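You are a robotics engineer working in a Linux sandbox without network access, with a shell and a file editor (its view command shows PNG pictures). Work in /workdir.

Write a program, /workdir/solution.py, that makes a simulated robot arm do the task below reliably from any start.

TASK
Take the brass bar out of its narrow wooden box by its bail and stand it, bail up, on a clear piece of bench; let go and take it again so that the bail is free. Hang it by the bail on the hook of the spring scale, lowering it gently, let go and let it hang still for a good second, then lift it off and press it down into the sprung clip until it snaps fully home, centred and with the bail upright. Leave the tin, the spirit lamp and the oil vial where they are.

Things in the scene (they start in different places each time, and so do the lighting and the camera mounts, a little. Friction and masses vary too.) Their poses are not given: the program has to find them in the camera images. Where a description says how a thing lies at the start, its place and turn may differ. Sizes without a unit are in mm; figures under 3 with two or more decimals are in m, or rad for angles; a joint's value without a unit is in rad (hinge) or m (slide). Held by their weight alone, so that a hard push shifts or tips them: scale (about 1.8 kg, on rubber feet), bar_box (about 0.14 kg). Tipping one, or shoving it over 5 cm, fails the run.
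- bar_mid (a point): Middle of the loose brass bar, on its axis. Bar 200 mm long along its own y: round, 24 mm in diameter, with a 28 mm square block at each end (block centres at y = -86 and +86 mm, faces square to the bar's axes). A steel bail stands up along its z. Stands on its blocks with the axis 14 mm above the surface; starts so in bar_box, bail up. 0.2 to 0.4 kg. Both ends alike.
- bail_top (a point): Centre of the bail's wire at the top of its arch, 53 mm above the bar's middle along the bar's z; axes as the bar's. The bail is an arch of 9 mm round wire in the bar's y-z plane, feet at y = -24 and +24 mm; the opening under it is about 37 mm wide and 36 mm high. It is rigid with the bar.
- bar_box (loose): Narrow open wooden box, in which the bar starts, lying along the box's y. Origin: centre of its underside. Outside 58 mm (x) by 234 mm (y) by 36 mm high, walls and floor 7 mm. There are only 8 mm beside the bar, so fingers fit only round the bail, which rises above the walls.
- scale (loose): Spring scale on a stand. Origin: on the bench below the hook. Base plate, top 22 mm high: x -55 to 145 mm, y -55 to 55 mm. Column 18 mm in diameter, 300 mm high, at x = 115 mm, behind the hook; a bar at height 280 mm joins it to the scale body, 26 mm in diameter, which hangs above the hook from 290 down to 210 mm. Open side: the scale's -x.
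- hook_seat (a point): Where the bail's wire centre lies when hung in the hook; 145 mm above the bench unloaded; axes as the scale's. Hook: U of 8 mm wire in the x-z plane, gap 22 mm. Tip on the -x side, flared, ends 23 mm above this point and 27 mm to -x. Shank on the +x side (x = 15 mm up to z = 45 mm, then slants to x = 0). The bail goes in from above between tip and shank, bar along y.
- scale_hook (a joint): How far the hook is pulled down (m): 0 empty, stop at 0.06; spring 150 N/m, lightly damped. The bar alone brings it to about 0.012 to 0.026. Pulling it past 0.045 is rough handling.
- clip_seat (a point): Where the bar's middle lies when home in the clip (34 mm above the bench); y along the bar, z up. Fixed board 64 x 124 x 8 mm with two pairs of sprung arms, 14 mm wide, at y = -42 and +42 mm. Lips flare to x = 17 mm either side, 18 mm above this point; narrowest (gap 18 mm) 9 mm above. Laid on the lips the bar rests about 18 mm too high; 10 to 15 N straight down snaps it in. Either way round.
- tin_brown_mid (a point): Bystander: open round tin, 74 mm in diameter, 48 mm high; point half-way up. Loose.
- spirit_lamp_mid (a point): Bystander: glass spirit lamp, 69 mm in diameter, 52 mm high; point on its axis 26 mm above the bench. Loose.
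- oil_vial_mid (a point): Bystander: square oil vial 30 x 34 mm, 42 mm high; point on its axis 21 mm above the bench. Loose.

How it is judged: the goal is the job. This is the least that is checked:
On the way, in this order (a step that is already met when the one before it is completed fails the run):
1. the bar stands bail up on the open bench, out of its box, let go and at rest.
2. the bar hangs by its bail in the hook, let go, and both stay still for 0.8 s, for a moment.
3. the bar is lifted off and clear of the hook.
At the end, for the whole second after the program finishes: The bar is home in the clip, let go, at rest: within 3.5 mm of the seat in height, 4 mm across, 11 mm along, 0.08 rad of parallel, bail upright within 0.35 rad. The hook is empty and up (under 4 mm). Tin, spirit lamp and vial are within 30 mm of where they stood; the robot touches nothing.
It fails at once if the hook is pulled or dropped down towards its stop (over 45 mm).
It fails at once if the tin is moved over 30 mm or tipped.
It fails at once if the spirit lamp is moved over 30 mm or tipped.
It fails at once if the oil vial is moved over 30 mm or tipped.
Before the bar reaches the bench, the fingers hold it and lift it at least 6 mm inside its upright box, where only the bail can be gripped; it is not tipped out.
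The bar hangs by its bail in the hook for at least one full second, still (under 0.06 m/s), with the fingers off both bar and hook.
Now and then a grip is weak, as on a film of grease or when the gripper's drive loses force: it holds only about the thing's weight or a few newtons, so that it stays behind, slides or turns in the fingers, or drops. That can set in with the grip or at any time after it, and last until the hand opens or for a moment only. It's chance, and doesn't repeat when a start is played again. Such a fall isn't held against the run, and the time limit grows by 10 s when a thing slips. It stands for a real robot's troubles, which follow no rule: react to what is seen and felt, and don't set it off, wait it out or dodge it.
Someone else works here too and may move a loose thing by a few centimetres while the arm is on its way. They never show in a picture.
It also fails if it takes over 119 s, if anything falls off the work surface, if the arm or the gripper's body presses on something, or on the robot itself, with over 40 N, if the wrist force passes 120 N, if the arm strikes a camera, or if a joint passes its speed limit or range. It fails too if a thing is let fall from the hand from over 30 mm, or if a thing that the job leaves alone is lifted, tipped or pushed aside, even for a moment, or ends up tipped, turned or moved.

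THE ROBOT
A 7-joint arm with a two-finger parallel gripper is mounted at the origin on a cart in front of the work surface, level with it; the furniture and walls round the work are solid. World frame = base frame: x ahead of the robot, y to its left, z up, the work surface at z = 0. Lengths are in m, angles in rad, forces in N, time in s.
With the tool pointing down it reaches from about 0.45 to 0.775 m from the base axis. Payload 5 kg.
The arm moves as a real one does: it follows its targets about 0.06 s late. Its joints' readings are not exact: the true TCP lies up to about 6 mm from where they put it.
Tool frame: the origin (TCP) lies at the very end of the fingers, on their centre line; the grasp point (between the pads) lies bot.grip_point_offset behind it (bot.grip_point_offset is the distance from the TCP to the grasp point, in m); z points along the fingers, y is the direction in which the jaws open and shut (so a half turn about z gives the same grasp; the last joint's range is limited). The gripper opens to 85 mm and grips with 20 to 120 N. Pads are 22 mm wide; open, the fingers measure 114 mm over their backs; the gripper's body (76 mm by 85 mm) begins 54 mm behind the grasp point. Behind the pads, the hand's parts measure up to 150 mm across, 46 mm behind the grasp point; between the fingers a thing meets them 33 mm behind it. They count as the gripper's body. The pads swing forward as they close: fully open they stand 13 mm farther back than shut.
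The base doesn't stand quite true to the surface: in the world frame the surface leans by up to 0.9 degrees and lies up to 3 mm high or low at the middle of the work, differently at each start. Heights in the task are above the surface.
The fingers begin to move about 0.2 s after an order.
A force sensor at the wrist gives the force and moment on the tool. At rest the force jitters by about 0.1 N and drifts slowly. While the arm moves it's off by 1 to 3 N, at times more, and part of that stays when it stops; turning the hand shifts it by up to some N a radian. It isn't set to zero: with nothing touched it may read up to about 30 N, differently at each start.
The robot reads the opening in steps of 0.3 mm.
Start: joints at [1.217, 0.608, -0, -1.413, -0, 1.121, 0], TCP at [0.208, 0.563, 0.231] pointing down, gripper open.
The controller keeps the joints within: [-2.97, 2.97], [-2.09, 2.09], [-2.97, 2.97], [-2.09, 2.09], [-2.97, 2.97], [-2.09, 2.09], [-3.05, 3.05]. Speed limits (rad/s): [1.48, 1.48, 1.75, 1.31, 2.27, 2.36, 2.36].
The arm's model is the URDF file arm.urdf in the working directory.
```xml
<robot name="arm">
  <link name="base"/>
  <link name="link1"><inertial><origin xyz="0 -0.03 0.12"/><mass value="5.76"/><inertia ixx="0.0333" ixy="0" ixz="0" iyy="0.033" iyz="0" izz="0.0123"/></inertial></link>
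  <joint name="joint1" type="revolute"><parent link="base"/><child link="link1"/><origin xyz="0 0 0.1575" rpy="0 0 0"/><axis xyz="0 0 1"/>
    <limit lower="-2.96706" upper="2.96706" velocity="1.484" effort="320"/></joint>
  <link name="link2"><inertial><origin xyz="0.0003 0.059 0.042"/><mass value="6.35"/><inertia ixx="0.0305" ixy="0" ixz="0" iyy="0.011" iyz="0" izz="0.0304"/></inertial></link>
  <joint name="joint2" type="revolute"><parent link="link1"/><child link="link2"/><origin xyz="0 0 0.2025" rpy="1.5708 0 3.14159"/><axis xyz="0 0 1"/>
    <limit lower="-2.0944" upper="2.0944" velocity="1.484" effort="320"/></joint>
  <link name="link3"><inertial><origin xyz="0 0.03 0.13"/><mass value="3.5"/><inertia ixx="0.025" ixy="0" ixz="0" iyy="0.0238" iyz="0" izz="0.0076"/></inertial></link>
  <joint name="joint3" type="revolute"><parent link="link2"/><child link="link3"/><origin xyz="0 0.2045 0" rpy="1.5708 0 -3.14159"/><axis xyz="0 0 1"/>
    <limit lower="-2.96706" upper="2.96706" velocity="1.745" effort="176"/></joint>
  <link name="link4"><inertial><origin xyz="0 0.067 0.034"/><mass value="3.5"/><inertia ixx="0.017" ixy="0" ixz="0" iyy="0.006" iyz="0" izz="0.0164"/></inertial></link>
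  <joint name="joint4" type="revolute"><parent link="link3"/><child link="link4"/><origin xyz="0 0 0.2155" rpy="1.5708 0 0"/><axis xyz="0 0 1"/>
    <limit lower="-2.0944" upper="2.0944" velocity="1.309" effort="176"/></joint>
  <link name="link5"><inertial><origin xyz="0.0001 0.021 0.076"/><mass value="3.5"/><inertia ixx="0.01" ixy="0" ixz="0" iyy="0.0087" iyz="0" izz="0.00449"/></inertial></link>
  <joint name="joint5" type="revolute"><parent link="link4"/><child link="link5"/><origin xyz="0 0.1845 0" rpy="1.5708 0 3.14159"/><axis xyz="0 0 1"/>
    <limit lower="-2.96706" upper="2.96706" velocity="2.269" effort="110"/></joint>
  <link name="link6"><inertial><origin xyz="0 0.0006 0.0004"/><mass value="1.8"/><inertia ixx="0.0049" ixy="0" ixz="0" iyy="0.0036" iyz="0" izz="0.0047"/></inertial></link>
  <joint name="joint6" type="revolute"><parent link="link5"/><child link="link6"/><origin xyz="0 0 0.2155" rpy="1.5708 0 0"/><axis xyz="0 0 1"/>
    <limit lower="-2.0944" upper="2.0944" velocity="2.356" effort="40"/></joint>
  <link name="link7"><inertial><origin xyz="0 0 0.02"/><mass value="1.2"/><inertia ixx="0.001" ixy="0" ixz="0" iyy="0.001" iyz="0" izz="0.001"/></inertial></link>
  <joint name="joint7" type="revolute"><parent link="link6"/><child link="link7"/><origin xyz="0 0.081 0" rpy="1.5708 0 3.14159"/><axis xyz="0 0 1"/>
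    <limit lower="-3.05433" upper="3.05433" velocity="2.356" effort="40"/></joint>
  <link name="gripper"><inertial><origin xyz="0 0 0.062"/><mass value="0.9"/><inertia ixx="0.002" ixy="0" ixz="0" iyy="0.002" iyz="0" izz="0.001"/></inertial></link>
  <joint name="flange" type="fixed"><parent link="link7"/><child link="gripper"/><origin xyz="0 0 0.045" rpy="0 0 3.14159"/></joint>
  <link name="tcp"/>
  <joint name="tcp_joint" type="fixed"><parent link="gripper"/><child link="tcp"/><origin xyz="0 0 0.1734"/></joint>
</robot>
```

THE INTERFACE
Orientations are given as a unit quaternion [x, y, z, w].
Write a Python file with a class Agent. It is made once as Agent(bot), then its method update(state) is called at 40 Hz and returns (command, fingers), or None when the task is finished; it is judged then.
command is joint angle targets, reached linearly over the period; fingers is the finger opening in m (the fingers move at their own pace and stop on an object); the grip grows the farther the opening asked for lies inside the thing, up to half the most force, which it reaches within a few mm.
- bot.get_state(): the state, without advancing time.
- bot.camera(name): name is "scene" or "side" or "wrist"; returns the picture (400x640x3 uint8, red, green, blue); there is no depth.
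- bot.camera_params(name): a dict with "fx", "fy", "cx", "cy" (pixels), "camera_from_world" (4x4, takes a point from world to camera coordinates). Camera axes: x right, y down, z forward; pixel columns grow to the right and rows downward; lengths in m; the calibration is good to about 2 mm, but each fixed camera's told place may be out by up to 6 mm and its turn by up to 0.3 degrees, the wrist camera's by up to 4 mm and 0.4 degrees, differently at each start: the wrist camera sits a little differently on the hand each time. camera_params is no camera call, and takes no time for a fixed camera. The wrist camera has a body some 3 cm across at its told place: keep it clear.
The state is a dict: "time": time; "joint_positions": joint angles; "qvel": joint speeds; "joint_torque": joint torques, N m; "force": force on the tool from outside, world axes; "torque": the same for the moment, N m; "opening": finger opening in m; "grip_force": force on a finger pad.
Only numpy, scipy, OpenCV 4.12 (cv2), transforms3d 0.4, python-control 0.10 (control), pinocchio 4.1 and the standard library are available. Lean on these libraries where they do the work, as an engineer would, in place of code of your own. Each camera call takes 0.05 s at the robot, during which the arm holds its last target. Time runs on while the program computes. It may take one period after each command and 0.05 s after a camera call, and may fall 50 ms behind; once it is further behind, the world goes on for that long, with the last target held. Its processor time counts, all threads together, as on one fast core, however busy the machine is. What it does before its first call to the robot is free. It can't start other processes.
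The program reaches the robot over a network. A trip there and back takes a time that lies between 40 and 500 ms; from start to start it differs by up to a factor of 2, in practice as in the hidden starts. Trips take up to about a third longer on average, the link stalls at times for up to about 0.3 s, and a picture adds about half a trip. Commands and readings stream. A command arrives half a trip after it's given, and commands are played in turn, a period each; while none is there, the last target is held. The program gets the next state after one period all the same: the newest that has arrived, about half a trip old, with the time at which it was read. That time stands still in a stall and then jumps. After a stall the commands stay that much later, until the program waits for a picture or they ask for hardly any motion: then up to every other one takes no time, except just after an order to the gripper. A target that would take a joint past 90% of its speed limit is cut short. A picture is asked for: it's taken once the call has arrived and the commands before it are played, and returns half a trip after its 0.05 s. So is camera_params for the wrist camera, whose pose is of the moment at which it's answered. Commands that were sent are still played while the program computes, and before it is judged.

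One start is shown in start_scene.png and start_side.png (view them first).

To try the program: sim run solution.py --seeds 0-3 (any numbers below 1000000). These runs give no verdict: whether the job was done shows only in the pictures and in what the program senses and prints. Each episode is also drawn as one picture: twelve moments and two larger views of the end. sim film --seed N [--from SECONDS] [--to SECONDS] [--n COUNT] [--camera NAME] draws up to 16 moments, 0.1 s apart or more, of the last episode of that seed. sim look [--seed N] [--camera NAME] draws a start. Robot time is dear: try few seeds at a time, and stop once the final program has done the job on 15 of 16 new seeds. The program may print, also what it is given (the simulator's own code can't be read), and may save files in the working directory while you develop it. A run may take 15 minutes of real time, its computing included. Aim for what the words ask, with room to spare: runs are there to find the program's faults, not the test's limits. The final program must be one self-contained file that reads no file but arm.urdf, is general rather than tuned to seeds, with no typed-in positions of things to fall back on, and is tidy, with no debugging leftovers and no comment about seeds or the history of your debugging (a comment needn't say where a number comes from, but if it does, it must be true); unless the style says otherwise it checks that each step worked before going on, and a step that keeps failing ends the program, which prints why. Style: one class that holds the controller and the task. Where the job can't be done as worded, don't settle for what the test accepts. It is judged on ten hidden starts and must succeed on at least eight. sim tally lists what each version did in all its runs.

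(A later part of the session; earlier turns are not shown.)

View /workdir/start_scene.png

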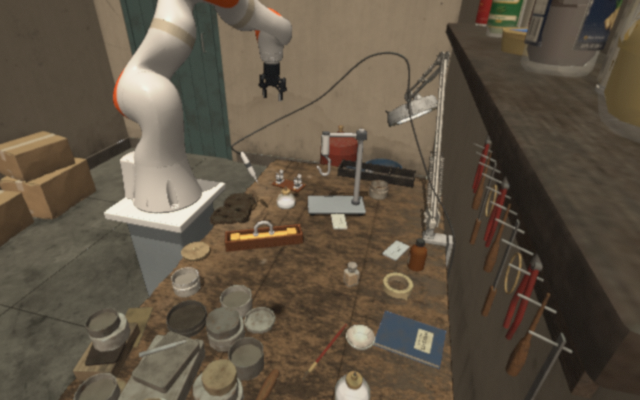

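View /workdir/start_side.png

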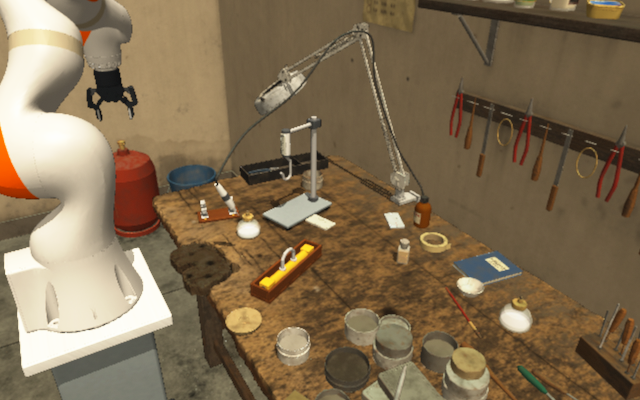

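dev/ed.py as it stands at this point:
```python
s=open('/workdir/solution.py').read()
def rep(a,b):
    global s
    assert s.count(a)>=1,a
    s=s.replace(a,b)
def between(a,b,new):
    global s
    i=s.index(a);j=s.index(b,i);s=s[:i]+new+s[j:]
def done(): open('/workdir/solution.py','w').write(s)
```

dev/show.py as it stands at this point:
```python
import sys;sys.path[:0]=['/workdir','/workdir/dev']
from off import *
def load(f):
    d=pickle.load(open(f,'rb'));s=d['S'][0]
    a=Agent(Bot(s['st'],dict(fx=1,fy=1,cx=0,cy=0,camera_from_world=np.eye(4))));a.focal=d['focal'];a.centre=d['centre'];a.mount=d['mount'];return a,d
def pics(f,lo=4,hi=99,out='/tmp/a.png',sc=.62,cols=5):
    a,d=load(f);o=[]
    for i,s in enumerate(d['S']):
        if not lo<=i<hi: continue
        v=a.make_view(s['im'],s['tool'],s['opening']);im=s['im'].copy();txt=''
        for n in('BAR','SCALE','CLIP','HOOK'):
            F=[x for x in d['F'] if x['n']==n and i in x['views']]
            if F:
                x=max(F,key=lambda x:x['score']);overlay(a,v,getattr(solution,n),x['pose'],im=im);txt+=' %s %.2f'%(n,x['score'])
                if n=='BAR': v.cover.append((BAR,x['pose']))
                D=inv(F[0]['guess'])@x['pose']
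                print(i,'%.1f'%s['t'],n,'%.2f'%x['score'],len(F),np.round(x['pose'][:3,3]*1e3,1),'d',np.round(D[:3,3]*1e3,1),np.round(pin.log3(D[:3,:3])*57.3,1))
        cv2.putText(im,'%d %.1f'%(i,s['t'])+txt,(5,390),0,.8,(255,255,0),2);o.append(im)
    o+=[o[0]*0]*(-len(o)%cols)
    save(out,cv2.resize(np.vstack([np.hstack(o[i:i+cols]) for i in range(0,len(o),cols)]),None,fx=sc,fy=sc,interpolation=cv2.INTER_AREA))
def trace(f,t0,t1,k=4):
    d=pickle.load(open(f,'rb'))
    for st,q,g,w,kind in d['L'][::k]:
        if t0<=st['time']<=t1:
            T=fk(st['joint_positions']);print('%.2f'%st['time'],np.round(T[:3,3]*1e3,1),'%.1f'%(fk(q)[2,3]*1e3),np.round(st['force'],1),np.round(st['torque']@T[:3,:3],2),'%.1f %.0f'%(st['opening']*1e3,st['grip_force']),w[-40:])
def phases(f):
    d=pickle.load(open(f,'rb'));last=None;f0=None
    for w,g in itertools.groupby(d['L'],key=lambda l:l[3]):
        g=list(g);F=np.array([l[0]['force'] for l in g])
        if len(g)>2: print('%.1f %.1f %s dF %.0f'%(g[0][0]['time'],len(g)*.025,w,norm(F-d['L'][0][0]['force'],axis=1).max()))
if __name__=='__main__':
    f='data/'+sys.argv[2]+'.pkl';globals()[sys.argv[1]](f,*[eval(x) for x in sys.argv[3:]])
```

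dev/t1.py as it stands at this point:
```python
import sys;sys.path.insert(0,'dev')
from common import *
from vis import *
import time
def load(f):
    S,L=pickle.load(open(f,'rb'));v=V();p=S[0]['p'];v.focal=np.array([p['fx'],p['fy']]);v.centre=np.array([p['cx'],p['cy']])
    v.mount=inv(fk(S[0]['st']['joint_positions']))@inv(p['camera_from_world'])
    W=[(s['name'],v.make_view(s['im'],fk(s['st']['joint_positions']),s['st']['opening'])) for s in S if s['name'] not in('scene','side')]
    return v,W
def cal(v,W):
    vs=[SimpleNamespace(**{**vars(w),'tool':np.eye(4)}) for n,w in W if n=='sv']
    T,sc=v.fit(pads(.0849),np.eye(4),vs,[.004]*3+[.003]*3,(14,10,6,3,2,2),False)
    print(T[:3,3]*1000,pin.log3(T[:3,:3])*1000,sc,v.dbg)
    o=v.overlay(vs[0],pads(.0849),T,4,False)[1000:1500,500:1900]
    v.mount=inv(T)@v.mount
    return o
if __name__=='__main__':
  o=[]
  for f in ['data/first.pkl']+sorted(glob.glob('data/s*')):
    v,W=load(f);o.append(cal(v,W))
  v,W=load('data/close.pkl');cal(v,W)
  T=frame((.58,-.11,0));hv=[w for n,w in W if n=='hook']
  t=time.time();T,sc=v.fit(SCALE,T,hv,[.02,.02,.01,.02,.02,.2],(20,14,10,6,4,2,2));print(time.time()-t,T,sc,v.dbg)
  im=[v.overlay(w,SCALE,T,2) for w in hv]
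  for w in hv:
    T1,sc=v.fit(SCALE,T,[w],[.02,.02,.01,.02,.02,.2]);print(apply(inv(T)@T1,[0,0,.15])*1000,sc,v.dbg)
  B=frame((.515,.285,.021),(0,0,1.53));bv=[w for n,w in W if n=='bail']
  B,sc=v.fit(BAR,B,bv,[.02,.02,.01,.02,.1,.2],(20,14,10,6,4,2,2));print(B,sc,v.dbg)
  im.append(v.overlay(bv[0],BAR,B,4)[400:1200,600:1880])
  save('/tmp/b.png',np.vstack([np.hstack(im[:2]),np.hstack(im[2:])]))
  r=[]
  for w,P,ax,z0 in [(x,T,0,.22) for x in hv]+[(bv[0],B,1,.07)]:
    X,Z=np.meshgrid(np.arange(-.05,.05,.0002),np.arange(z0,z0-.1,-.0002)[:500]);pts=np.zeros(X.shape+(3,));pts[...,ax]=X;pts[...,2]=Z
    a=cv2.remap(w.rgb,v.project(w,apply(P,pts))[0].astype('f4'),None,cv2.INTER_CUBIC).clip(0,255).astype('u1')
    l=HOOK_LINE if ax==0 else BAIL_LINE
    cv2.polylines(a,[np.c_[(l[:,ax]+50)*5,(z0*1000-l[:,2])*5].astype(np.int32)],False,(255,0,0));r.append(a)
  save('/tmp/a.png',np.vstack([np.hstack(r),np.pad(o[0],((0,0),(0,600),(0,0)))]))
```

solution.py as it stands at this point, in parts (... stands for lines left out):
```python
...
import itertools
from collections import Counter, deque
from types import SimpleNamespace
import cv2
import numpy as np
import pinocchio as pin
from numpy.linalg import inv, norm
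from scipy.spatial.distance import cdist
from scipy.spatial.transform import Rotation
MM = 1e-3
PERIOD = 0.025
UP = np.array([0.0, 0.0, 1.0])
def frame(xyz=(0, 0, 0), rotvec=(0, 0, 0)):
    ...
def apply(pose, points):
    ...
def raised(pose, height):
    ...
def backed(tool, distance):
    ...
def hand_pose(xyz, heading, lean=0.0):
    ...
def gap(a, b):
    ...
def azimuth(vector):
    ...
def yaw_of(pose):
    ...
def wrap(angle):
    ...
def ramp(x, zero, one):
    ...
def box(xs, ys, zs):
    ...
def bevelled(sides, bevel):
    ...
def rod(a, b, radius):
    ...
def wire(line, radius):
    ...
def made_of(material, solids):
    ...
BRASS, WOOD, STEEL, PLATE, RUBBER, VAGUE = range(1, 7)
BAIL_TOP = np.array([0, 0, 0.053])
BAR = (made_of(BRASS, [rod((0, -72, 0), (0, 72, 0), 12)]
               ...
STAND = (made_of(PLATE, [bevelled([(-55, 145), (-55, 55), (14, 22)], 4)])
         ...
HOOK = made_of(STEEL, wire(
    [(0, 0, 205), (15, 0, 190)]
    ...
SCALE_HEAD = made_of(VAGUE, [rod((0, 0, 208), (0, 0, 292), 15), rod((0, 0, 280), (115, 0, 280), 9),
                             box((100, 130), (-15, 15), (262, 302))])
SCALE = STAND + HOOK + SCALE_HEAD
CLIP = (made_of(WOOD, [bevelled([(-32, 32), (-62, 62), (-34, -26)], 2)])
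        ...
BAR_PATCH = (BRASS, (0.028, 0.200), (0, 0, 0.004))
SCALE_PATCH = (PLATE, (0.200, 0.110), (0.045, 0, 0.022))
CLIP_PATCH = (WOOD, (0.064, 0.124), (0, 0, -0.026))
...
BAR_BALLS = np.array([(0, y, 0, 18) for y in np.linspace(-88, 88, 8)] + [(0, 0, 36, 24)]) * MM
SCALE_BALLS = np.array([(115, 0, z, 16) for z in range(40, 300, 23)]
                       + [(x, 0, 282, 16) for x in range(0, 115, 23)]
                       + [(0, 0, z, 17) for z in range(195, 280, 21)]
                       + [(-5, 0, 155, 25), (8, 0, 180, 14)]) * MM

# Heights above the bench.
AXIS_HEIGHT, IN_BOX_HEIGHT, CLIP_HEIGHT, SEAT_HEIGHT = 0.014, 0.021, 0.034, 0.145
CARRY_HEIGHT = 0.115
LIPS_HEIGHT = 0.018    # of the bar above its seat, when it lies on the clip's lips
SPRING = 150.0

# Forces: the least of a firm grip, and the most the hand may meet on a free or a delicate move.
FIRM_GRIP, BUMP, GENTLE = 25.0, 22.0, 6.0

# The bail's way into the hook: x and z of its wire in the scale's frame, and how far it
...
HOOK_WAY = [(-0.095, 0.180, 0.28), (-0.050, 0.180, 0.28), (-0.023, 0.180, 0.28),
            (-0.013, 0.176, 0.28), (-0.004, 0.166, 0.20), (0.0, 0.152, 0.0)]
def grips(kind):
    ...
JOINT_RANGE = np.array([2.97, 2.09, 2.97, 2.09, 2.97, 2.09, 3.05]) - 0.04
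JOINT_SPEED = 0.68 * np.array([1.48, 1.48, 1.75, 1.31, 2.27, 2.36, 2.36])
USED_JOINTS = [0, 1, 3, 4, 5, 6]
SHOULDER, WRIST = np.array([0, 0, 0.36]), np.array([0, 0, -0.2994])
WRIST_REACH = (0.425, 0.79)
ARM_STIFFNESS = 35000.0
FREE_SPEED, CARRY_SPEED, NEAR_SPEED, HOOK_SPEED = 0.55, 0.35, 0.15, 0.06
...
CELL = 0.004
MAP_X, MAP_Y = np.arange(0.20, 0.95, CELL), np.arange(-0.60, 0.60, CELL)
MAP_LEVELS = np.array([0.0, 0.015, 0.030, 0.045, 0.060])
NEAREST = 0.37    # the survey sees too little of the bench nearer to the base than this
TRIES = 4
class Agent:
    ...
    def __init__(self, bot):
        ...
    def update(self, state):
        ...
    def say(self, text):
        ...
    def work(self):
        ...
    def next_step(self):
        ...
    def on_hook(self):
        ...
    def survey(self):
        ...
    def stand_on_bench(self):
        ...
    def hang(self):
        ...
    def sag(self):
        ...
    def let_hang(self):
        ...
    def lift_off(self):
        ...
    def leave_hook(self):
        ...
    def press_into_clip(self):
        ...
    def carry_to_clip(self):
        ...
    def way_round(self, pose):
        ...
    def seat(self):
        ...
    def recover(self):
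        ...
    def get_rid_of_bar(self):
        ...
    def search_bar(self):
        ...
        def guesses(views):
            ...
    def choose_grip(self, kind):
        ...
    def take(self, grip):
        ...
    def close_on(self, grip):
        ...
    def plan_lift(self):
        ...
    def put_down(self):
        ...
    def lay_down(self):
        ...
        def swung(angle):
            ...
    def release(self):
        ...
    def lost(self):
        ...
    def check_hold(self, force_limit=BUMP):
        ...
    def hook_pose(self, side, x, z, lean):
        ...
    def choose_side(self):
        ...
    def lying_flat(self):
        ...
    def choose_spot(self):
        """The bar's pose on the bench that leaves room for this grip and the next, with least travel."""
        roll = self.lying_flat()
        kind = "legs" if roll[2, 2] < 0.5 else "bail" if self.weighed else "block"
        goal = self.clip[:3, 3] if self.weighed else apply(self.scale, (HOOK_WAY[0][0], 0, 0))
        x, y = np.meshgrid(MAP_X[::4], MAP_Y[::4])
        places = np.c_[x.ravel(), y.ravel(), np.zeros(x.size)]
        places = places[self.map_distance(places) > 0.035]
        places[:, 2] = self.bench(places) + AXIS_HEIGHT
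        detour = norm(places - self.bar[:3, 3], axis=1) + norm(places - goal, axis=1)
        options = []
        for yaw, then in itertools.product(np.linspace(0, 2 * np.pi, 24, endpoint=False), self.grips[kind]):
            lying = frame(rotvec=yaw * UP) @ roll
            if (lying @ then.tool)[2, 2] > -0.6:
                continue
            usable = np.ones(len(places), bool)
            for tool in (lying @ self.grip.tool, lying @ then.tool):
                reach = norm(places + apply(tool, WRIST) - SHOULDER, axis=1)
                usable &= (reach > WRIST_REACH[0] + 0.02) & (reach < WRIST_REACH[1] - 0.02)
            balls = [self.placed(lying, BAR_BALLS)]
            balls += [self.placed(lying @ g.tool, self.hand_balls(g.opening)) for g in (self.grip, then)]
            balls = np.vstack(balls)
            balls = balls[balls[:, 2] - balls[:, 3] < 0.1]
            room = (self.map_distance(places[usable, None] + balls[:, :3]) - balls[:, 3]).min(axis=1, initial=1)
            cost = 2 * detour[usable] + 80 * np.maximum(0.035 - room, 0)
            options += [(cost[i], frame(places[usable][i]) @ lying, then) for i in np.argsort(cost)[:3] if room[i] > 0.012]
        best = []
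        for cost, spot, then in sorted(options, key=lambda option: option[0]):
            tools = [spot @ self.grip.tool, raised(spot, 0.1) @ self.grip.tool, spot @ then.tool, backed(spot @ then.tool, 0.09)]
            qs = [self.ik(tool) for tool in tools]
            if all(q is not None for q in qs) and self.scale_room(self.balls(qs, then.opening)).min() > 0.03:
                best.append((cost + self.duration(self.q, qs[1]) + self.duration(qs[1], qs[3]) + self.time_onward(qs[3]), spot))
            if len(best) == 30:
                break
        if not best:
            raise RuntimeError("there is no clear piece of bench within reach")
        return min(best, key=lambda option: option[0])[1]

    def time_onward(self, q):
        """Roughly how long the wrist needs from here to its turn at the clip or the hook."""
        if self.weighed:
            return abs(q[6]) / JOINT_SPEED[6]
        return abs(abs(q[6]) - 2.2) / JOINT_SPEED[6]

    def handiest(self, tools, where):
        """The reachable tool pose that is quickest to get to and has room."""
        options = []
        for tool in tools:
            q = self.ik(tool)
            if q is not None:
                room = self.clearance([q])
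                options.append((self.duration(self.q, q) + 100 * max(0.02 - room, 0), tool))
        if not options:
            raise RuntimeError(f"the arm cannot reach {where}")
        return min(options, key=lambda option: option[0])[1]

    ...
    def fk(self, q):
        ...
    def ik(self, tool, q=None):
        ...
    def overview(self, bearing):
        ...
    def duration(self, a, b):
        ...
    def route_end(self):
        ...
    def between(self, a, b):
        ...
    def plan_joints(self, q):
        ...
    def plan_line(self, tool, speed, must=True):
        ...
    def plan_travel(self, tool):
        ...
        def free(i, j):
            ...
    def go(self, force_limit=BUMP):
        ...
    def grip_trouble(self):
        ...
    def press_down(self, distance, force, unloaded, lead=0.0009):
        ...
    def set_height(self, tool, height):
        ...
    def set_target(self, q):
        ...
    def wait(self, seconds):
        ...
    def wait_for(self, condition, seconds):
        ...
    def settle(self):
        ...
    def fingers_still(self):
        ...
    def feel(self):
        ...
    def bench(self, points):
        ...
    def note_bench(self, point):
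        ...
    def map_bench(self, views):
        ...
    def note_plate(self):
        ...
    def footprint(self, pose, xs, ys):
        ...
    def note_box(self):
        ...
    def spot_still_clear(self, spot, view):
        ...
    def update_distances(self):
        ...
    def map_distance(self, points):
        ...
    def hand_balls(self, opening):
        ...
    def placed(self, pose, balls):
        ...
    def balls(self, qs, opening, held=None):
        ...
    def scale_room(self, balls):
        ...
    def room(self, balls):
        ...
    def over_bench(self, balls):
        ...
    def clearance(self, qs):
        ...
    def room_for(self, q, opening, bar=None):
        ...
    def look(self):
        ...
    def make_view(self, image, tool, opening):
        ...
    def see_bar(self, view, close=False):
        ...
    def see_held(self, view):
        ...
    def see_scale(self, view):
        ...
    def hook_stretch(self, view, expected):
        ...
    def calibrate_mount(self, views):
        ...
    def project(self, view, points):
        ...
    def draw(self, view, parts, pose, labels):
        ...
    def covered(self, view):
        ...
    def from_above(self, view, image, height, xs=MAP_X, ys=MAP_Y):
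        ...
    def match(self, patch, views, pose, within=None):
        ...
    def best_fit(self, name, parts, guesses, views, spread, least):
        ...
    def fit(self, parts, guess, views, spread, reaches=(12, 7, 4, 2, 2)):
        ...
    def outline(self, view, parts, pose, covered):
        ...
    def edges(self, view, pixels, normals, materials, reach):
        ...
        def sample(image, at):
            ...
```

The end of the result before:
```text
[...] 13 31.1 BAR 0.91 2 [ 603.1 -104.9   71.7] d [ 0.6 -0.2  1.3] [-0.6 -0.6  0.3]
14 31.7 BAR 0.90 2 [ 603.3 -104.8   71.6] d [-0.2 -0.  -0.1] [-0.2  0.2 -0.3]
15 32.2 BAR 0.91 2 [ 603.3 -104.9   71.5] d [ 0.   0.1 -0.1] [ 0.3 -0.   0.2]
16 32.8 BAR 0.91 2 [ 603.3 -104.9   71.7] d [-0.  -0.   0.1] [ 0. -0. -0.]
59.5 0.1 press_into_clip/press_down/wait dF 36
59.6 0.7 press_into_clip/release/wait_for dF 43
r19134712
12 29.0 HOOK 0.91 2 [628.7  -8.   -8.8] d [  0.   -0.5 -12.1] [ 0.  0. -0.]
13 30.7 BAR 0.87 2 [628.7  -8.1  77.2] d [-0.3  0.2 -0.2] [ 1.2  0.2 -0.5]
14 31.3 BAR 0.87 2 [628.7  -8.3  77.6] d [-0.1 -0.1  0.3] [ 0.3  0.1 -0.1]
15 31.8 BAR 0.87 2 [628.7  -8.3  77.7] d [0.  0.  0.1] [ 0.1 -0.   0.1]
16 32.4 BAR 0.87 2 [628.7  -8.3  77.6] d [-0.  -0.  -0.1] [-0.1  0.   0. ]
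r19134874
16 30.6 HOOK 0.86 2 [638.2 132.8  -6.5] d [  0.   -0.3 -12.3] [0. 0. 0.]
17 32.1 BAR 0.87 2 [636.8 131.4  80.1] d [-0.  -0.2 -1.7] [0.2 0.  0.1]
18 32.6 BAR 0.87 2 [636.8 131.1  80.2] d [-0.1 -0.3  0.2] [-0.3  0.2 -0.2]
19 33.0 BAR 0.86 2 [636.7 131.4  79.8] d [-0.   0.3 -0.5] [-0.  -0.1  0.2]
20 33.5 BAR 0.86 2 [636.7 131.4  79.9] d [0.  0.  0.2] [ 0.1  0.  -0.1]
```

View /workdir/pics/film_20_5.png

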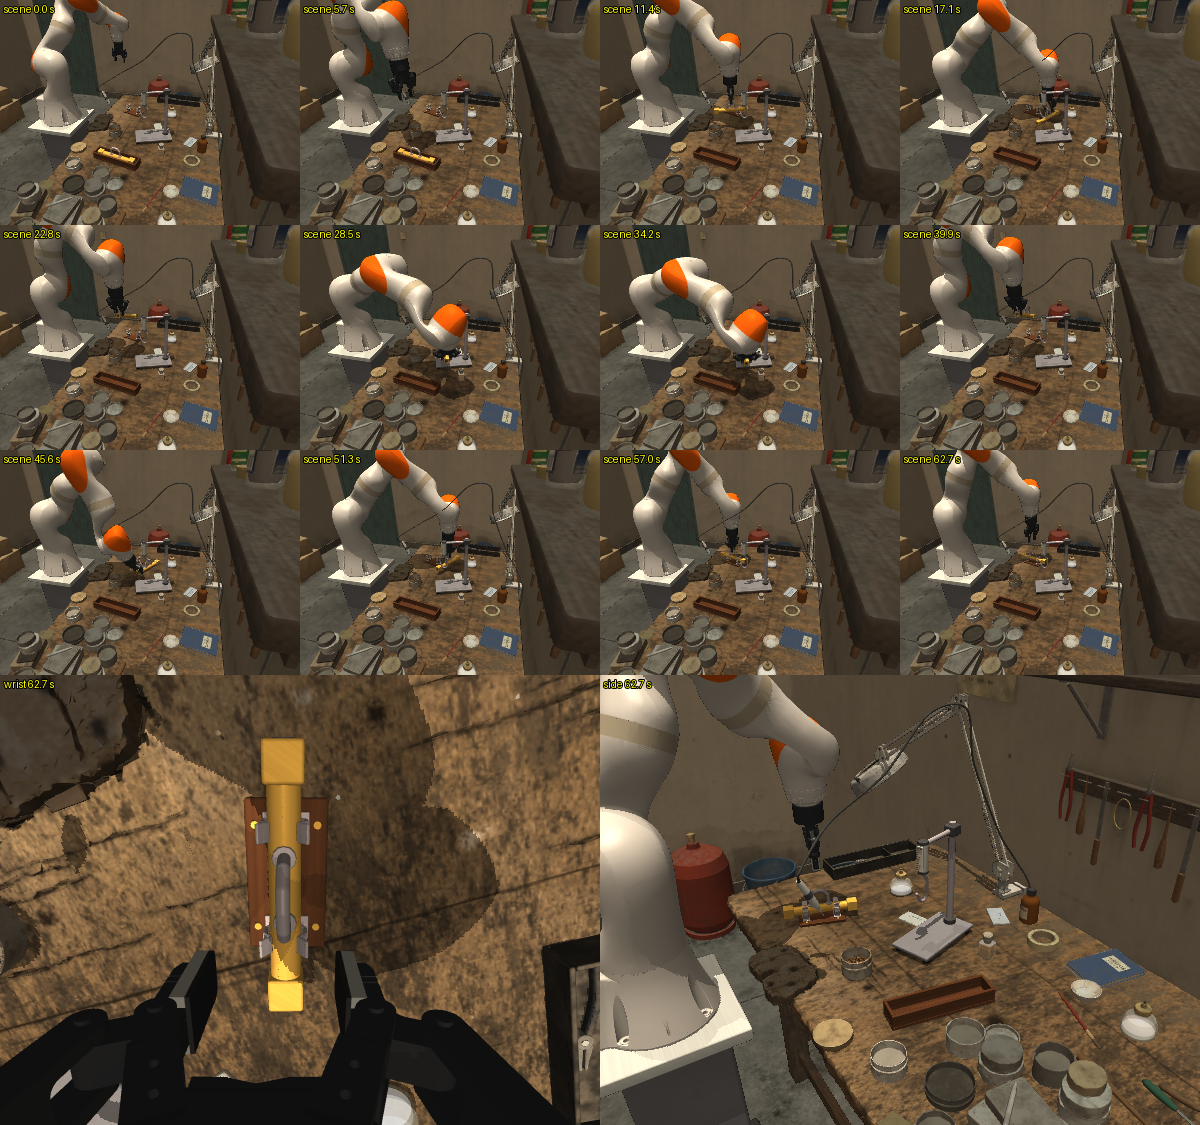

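```bash
cd /workdir; cat > /tmp/e.py <<'E'
import sys;sys.path.insert(0,'dev')
from ed import *
rep("LIPS_HEIGHT = 0.018    # of the bar above its seat, when it lies on the clip's lips","LIPS_HEIGHT = 0.020    # of the bar above its seat, when it first touches the clip's lips")
rep('''        goal = self.clip[:3, 3] if self.weighed else apply(self.scale, (HOOK_WAY[0][0], 0, 0))
''','''        goal = raised(self.clip, 0.08) if self.weighed else self.scale @ frame((HOOK_WAY[0][0], 0, 0.127))
''')
rep("norm(places - goal, axis=1)","norm(places - goal[:3, 3], axis=1)")
between("        best = []\n        for cost, spot, then","    def handiest",'''        best = []
        for cost, spot, then in sorted(options, key=lambda option: option[0]):
            tools = [spot @ self.grip.tool, raised(spot, 0.1) @ self.grip.tool, spot @ then.tool, backed(spot @ then.tool, 0.09)]
            qs = [self.ik(tool) for tool in tools]
            if all(q is not None for q in qs) and self.scale_room(self.balls(qs, then.opening)).min() > 0.03:
                onward = [self.ik(goal @ frame(rotvec=turn * UP) @ then.tool) for turn in (0, np.pi)]
                carry = min([self.duration(qs[3], q) for q in onward if q is not None], default=0)
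                carry += self.duration(self.q, qs[1])
                best.append((cost + 2 * carry + self.duration(qs[1], qs[3]), spot))
            if len(best) == 60:
                break
        if not best:
            raise RuntimeError("there is no clear piece of bench within reach")
        return min(best, key=lambda option: option[0])[1]

''')
done()
E
python /tmp/e.py; OMP_NUM_THREADS=1 python dev/off.py | grep spot
cat > dev/fault.sh <<'E'
#!/bin/bash
# fault.sh name seed 'condition' opening seconds
cd /workdir; cat solution.py dev/wrap.py > dev/f_$1.py
cat >> dev/f_$1.py <<X
def _f(s,r,w,st):
    if not hasattr(s,'t0'):
        s.t0=None;s.n=0
    if s.t0 is None and s.held is not None:
        x,y,z=apply(inv(s.scale)@s.bar,BAIL_TOP);h=s.bar[2,3];kind=s.grip.kind;far=norm((s.bar-s.taken_from)[:2,3]);clip=norm((s.bar-s.clip)[:2,3])
        if $3: s.t0=0;print('FAULT',st['time'],w)
    if s.t0 is not None:
        s.t0+=.025
        if s.t0<$5 and s.opening==0: return r[0],$4
    return r
Agent.FAULT=_f
X
sim run dev/f_$1.py --seeds $2 > /tmp/f_$1.txt 2>&1
E
chmod +x dev/fault.sh
dev/fault.sh A 8 "kind=='bail' and far>.08" .02 .4; dev/fault.sh B 9 "kind=='block' and x>-.04 and abs(y)<.02 and z>.17" .034 .4; dev/fault.sh C 10 "kind=='block' and h>.11" .0279 .25; cat /tmp/f_[ABC].txt
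```

```text
spot 0.11842617
spot 0.10320353999999998
spot 0.13660319999999992
spot 0.1356294600000001
spot 0.10872634999999997
spot 0.11341128000000023
spot 0.09765695000000019
spot 0.10448275999999979
seed 8: ran (68.34 s, 1.18 s of it while the program computed)
  peaks (forces smoothed over 0.04 s; joint_speed as a share of its limit): {'wrist_N': 30.39, 'joint_speed': 0.69}; upsets: ['scale was moved 16 mm at 31.3 s']
  printed:
       4.8 s  found the bar, the scale and the clip
    FAULT 11.1583 stand_on_bench/put_down/check_hold/go
      11.7 s  'stand on bench' failed: the grip has weakened
      12.4 s  'recover' failed: the bar has left the fingers
      14.3 s  found the bar again
      25.3 s  stood the bar on the bench
      39.0 s  hung the bar (3.6 N)
      41.3 s  the bar has hung still
      46.9 s  lifted the bar off the hook
      52.9 s  stood the bar on the bench
      66.8 s  the bar lies -0.0 mm across, 0.3 mm along and 0.4 mm above the seat
      66.8 s  done: the bar has been weighed and is home in the clip
    data/r19489334.pkl
seed 8 drawn, picture: /workdir/pics/film_21_8.png
1 run
seed 9: ran (59.44 s, 1.71 s of it while the program computed)
  peaks (forces smoothed over 0.04 s; joint_speed as a share of its limit): {'wrist_N': 22.0, 'joint_speed': 0.69}; upsets: ['scale was moved 22 mm at 15.8 s']
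  printed:
       4.2 s  found the bar, the scale and the clip
       8.6 s  'stand on bench' failed: the grip has weakened
      10.8 s  found the bar again
      21.3 s  stood the bar on the bench
    FAULT 28.85 hang/check_hold/go
      29.3 s  'hang' failed: the grip has weakened
      29.8 s  'recover' failed: the bar has left the fingers
      31.6 s  found the bar again
      43.4 s  stood the bar on the bench
      48.2 s  'stand on bench' failed: the fingers stopped at 53 mm on the legs
      49.8 s  found the bar again
      53.1 s  'stand on bench' failed: the fingers stopped at 53 mm on the legs
      54.7 s  found the bar again
      58.0 s  'stand on bench' failed: the fingers stopped at 53 mm on the legs
      58.0 s  giving up: 'stand on bench' has failed 4 times
    data/r19547454.pkl
seed 9 drawn, picture: /workdir/pics/film_22_9.png
1 run
seed 10: ran (71.41 s, 1.16 s of it while the program computed)
  peaks (forces smoothed over 0.04 s; joint_speed as a share of its limit): {'wrist_N': 25.83, 'joint_speed': 0.68}
  printed:
       4.4 s  found the bar, the scale and the clip
      16.5 s  stood the bar on the bench
    FAULT 21.3 hang/check_hold/go
      21.8 s  'hang' failed: the grip has weakened
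      32.3 s  found the bar again
      42.9 s  hung the bar (2.4 N)
      44.8 s  the bar has hung still
      49.9 s  lifted the bar off the hook
      57.0 s  stood the bar on the bench
      69.9 s  the bar lies 0.0 mm across, -0.2 mm along and 1.2 mm above the seat
      69.9 s  done: the bar has been weighed and is home in the clip
    data/r19614927.pkl
seed 10 drawn, picture: /workdir/pics/film_23_10.png
1 run
```

```bash
cd /workdir; python dev/show.py pics r19547454 12 40 "'/tmp/a.png'"; python dev/show.py trace r19547454 47.2 48.4 2; python dev/show.py pics r19614927 8 15 "'/tmp/b.png'"; python dev/show.py phases r19614927 | sed -n 24,45p
```

View /tmp/a.png

View /tmp/b.png

```text
12 23.7 BAR 0.95 2 [500.7  57.2  12.5] d [-0.   3.1  3.1] [0.1 0.  0. ]
13 26.9 BAR 0.91 1 [517.9   2.7 127. ] d [ 0.1 -0.2 -2.1] [-0.3 -0.1  0. ]
13 26.9 SCALE 0.77 2 [602.9   4.    0.7] d [-25.7  -9.5   0.7] [-0.3 -0.1  0.2]
14 27.6 BAR 0.81 1 [493.6  -9.3 129.1] d [-0.1 -0.  -0.5] [-0.1  0.1  0.1]
14 27.6 SCALE 0.91 2 [603.6   2.7  -1. ] d [ 0.5 -1.4 -1.7] [ 0.   0.1 -0. ]
15 28.4 BAR 0.85 1 [539.5  -4.8 128.3] d [0.1 0.  0.3] [-0.2 -0.2 -0. ]
15 28.4 SCALE 0.93 2 [603.    3.   -0.7] d [-0.5  0.4  0.3] [-0.   0.1  0. ]
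17 31.6 BAR 0.97 10 [527.6   8.6  12.4] d [  -9.8   15.1 -120.8] [  -1.3 -105.3   -1.3]
18 32.9 BAR 0.93 2 [526.7   7.5  11.8] d [-0.7 -0.9  1. ] [-0.2  0.2  0.4]
19 33.8 BAR 0.89 2 [526.5   7.7  12.2] d [0.4 0.2 0.2] [-0.  -0.3 -0. ]
20 37.9 BAR 0.77 1 [535.9 119.9 114.2] d [-0.4 -0.2  0. ] [-0.2 -0.2 -0.3]
21 45.7 BAR 0.91 2 [536.9 119.8  14. ] d [ 3.   0.3 -0.9] [ 0.3  0.5 -0.1]
22 46.6 BAR 0.97 2 [536.7 119.6  14.1] d [ 0.2 -0.3  0.1] [-0.  -0.   0.1]
23 49.8 BAR 0.92 10 [537.2 119.9  13.9] d [-0.2  0.6 -0.3] [ 0.1 -0.1  0.1]
24 50.6 BAR 0.92 2 [537.2 119.9  13.6] d [-0.3 -0.   0. ] [-0.   0.1 -0.1]
25 51.5 BAR 0.97 2 [537.2 119.8  14.2] d [ 0.6 -0.1 -0. ] [-0.  -0.1  0. ]
26 54.7 BAR 0.90 10 [539.2 119.4  13.8] d [-0.4  0.6 -2. ] [-0.  -0.5  0. ]
27 55.5 BAR 0.88 2 [539.1 119.3  13.6] d [-0.2 -0.   0. ] [-0.   0.2 -0. ]
28 56.4 BAR 0.96 2 [539.2 119.3  14.1] d [ 0.5 -0.  -0.1] [ 0.   0.4 -0. ]
47.20 [507.8 136.2  22.7] 8.2 [-9.4 -5.1 -6.8] [ 0.02 -0.23 -0.23] 84.9 0 stand_on_bench/take/close_on/go
47.25 [508.9 135.6  19.2] 7.7 [-9.2 -6.3 -7.2] [ 0.   -0.24 -0.24] 84.9 0 stand_on_bench/take/close_on/go
47.31 [510.2 134.8  14.9] 7.7 [-9.7 -5.8 -6.9] [ 0.01 -0.24 -0.24] 84.9 0 stand_on_bench/take/close_on/go
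47.35 [511.  134.3  12. ] 7.7 [-10.1  -5.3  -7.5] [ 0.   -0.25 -0.23] 84.9 0 d_on_bench/take/close_on/settle/wait_for
47.39 [511.7 133.8   9.7] 7.7 [-10.2  -5.7  -8.5] [-0.   -0.26 -0.23] 84.9 0 d_on_bench/take/close_on/settle/wait_for
47.45 [512.1 133.5   7.9] 7.7 [-9.6 -5.9 -7.7] [-0.01 -0.25 -0.23] 84.9 0 d_on_bench/take/close_on/settle/wait_for
47.50 [512.3 133.4   7.6] 7.7 [-9.7 -5.8 -7.3] [ 0.01 -0.24 -0.24] 84.9 0 stand_on_bench/take/close_on/wait_for
47.55 [512.3 133.5   7.6] 7.7 [-9.8 -5.8 -6.9] [ 0.   -0.24 -0.24] 84.9 0 stand_on_bench/take/close_on/wait_for
47.59 [512.3 133.5   7.6] 7.7 [-9.6 -5.4 -7. ] [ 0.01 -0.24 -0.24] 84.9 0 stand_on_bench/take/close_on/wait_for
47.65 [512.3 133.5   7.7] 7.7 [-10.   -5.5  -6.6] [ 0.   -0.24 -0.24] 84.9 0 stand_on_bench/take/close_on/wait_for
47.70 [512.3 133.5   7.7] 7.7 [-10.1  -5.5  -7. ] [ 0.   -0.25 -0.23] 84.9 0 stand_on_bench/take/close_on/wait_for
47.75 [512.3 133.5   7.7] 7.7 [-10.   -5.5  -7. ] [ 0.01 -0.24 -0.24] 84.9 0 stand_on_bench/take/close_on/wait_for
47.80 [512.3 133.5   7.7] 7.7 [-9.8 -5.4 -7. ] [ 0.01 -0.24 -0.24] 84.9 0 stand_on_bench/take/close_on/wait_for
47.86 [512.3 133.5   7.7] 7.7 [-9.9 -5.6 -7.3] [ 0.   -0.25 -0.24] 82.6 0 stand_on_bench/take/close_on/wait_for
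47.90 [512.3 133.5   7.7] 7.7 [-9.9 -5.4 -6.8] [-0.   -0.23 -0.24] 77.3 0 stand_on_bench/take/close_on/wait_for
47.95 [512.3 133.5   7.7] 7.7 [-9.8 -5.5 -6.8] [ 0.01 -0.24 -0.23] 70.5 0 stand_on_bench/take/close_on/wait_for
48.00 [512.3 133.5   7.7] 7.7 [-9.8 -5.3 -6.8] [-0.   -0.25 -0.24] 63.5 0 stand_on_bench/take/close_on/wait_for
48.05 [512.3 133.5   7.7] 7.7 [-10.7  -4.5  -5. ] [-0.49 -0.29 -0.21] 56.2 2 stand_on_bench/take/close_on/wait_for
48.10 [512.4 133.5   7.8] 7.7 [-11.9  -5.    3.2] [-0.59  0.25 -0.36] 52.5 61 stand_on_bench/take/close_on/wait_for
48.14 [512.4 133.5   7.8] 7.7 [-11.7  -4.8   2.4] [-0.57  0.19 -0.35] 52.5 61 stand_on_bench/take/close_on/wait_for
48.20 [512.5 133.5   7.9] 7.7 [-11.7  -5.1   2.2] [-0.57  0.2  -0.35] 52.5 61 recover/release/wait_for
48.26 [512.5 133.4   7.9] 7.7 [-11.4  -4.9   2.3] [-0.57  0.19 -0.36] 52.5 61 recover/release/wait_for
48.30 [512.5 133.4   7.9] 7.7 [-11.6  -4.9   2.4] [-0.56  0.2  -0.36] 52.5 61 recover/release/wait_for
48.36 [512.5 133.5   7.9] 7.7 [-11.4  -5.1   2.3] [-0.56  0.2  -0.36] 52.5 61 recover/release/wait_for
8 18.9 BAR 0.96 2 [484.7  73.8  16. ] d [-0.   0.3 -0.5] [-0.1  0.1  0.1]
9 22.4 BAR 0.98 18 [494.2  64.9  73.8] d [ -0.1 -22.1 -55.2] [-37.9   1.4  -0.5]
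10 32.3 BAR 0.97 10 [496.   77.8  13.7] d [-0.5  6.2 -1.9] [ 1.2 -0.3 -0. ]
11 33.1 BAR 0.95 2 [496.1  80.6  16.2] d [ 0.1 -2.8  2.5] [-1.2  0.1  0.1]
12 34.1 BAR 0.99 2 [496.3  80.1  16. ] d [-0.2  0.5 -0.2] [-0.  0.  0.]
13 37.3 BAR 0.93 1 [509.9  38.  127.9] d [-0.1  0.5 -1.2] [ 0.4  0.  -0.1]
13 37.3 SCALE 0.94 2 [616.9  35.2   2.6] d [-2.9 -4.2  2.6] [ 0.5 -0.3 -0. ]
14 38.0 BAR 0.95 1 [551.7  33.6 131.6] d [0.  0.1 0.2] [-0.7 -0.   0. ]
14 38.0 SCALE 0.92 2 [616.5  35.5   2.4] d [-0.4  0.3 -0.2] [ 0.1  0.3 -0.1]
21.8 0.3 recover/settle/wait_for dF 11
22.1 2.0 recover/get_rid_of_bar/lay_down/go dF 9
24.6 0.9 recover/get_rid_of_bar/lay_down/feel/settle/wait_for dF 7
25.5 0.2 recover/get_rid_of_bar/lay_down/feel/wait dF 6
25.7 0.9 recover/get_rid_of_bar/lay_down/press_down/settle/wait_for dF 6
26.6 4.0 recover/get_rid_of_bar/lay_down/press_down dF 14
30.5 0.1 recover/get_rid_of_bar/lay_down/press_down/wait dF 24
30.6 0.6 recover/get_rid_of_bar/lay_down/release/wait_for dF 26
31.2 0.8 recover/search_bar/look/go dF 6
32.0 0.3 hang/take/look/go dF 6
32.7 0.6 hang/take/look/go dF 6
33.7 0.8 hang/take/close_on/go dF 6
34.8 0.1 hang/take/close_on/settle/wait_for dF 6
34.9 0.7 hang/take/close_on/wait_for dF 9
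35.7 1.3 hang/check_hold/go dF 8
37.0 0.4 hang/check_hold/go dF 8
37.7 1.7 hang/check_hold/go dF 9
40.1 0.2 hang/feel/wait dF 6
40.3 1.2 hang/check_hold/go dF 6
41.8 0.2 hang/feel/wait dF 5
42.0 0.3 hang/go dF 5
42.4 0.6 hang/release/wait_for dF 5
```

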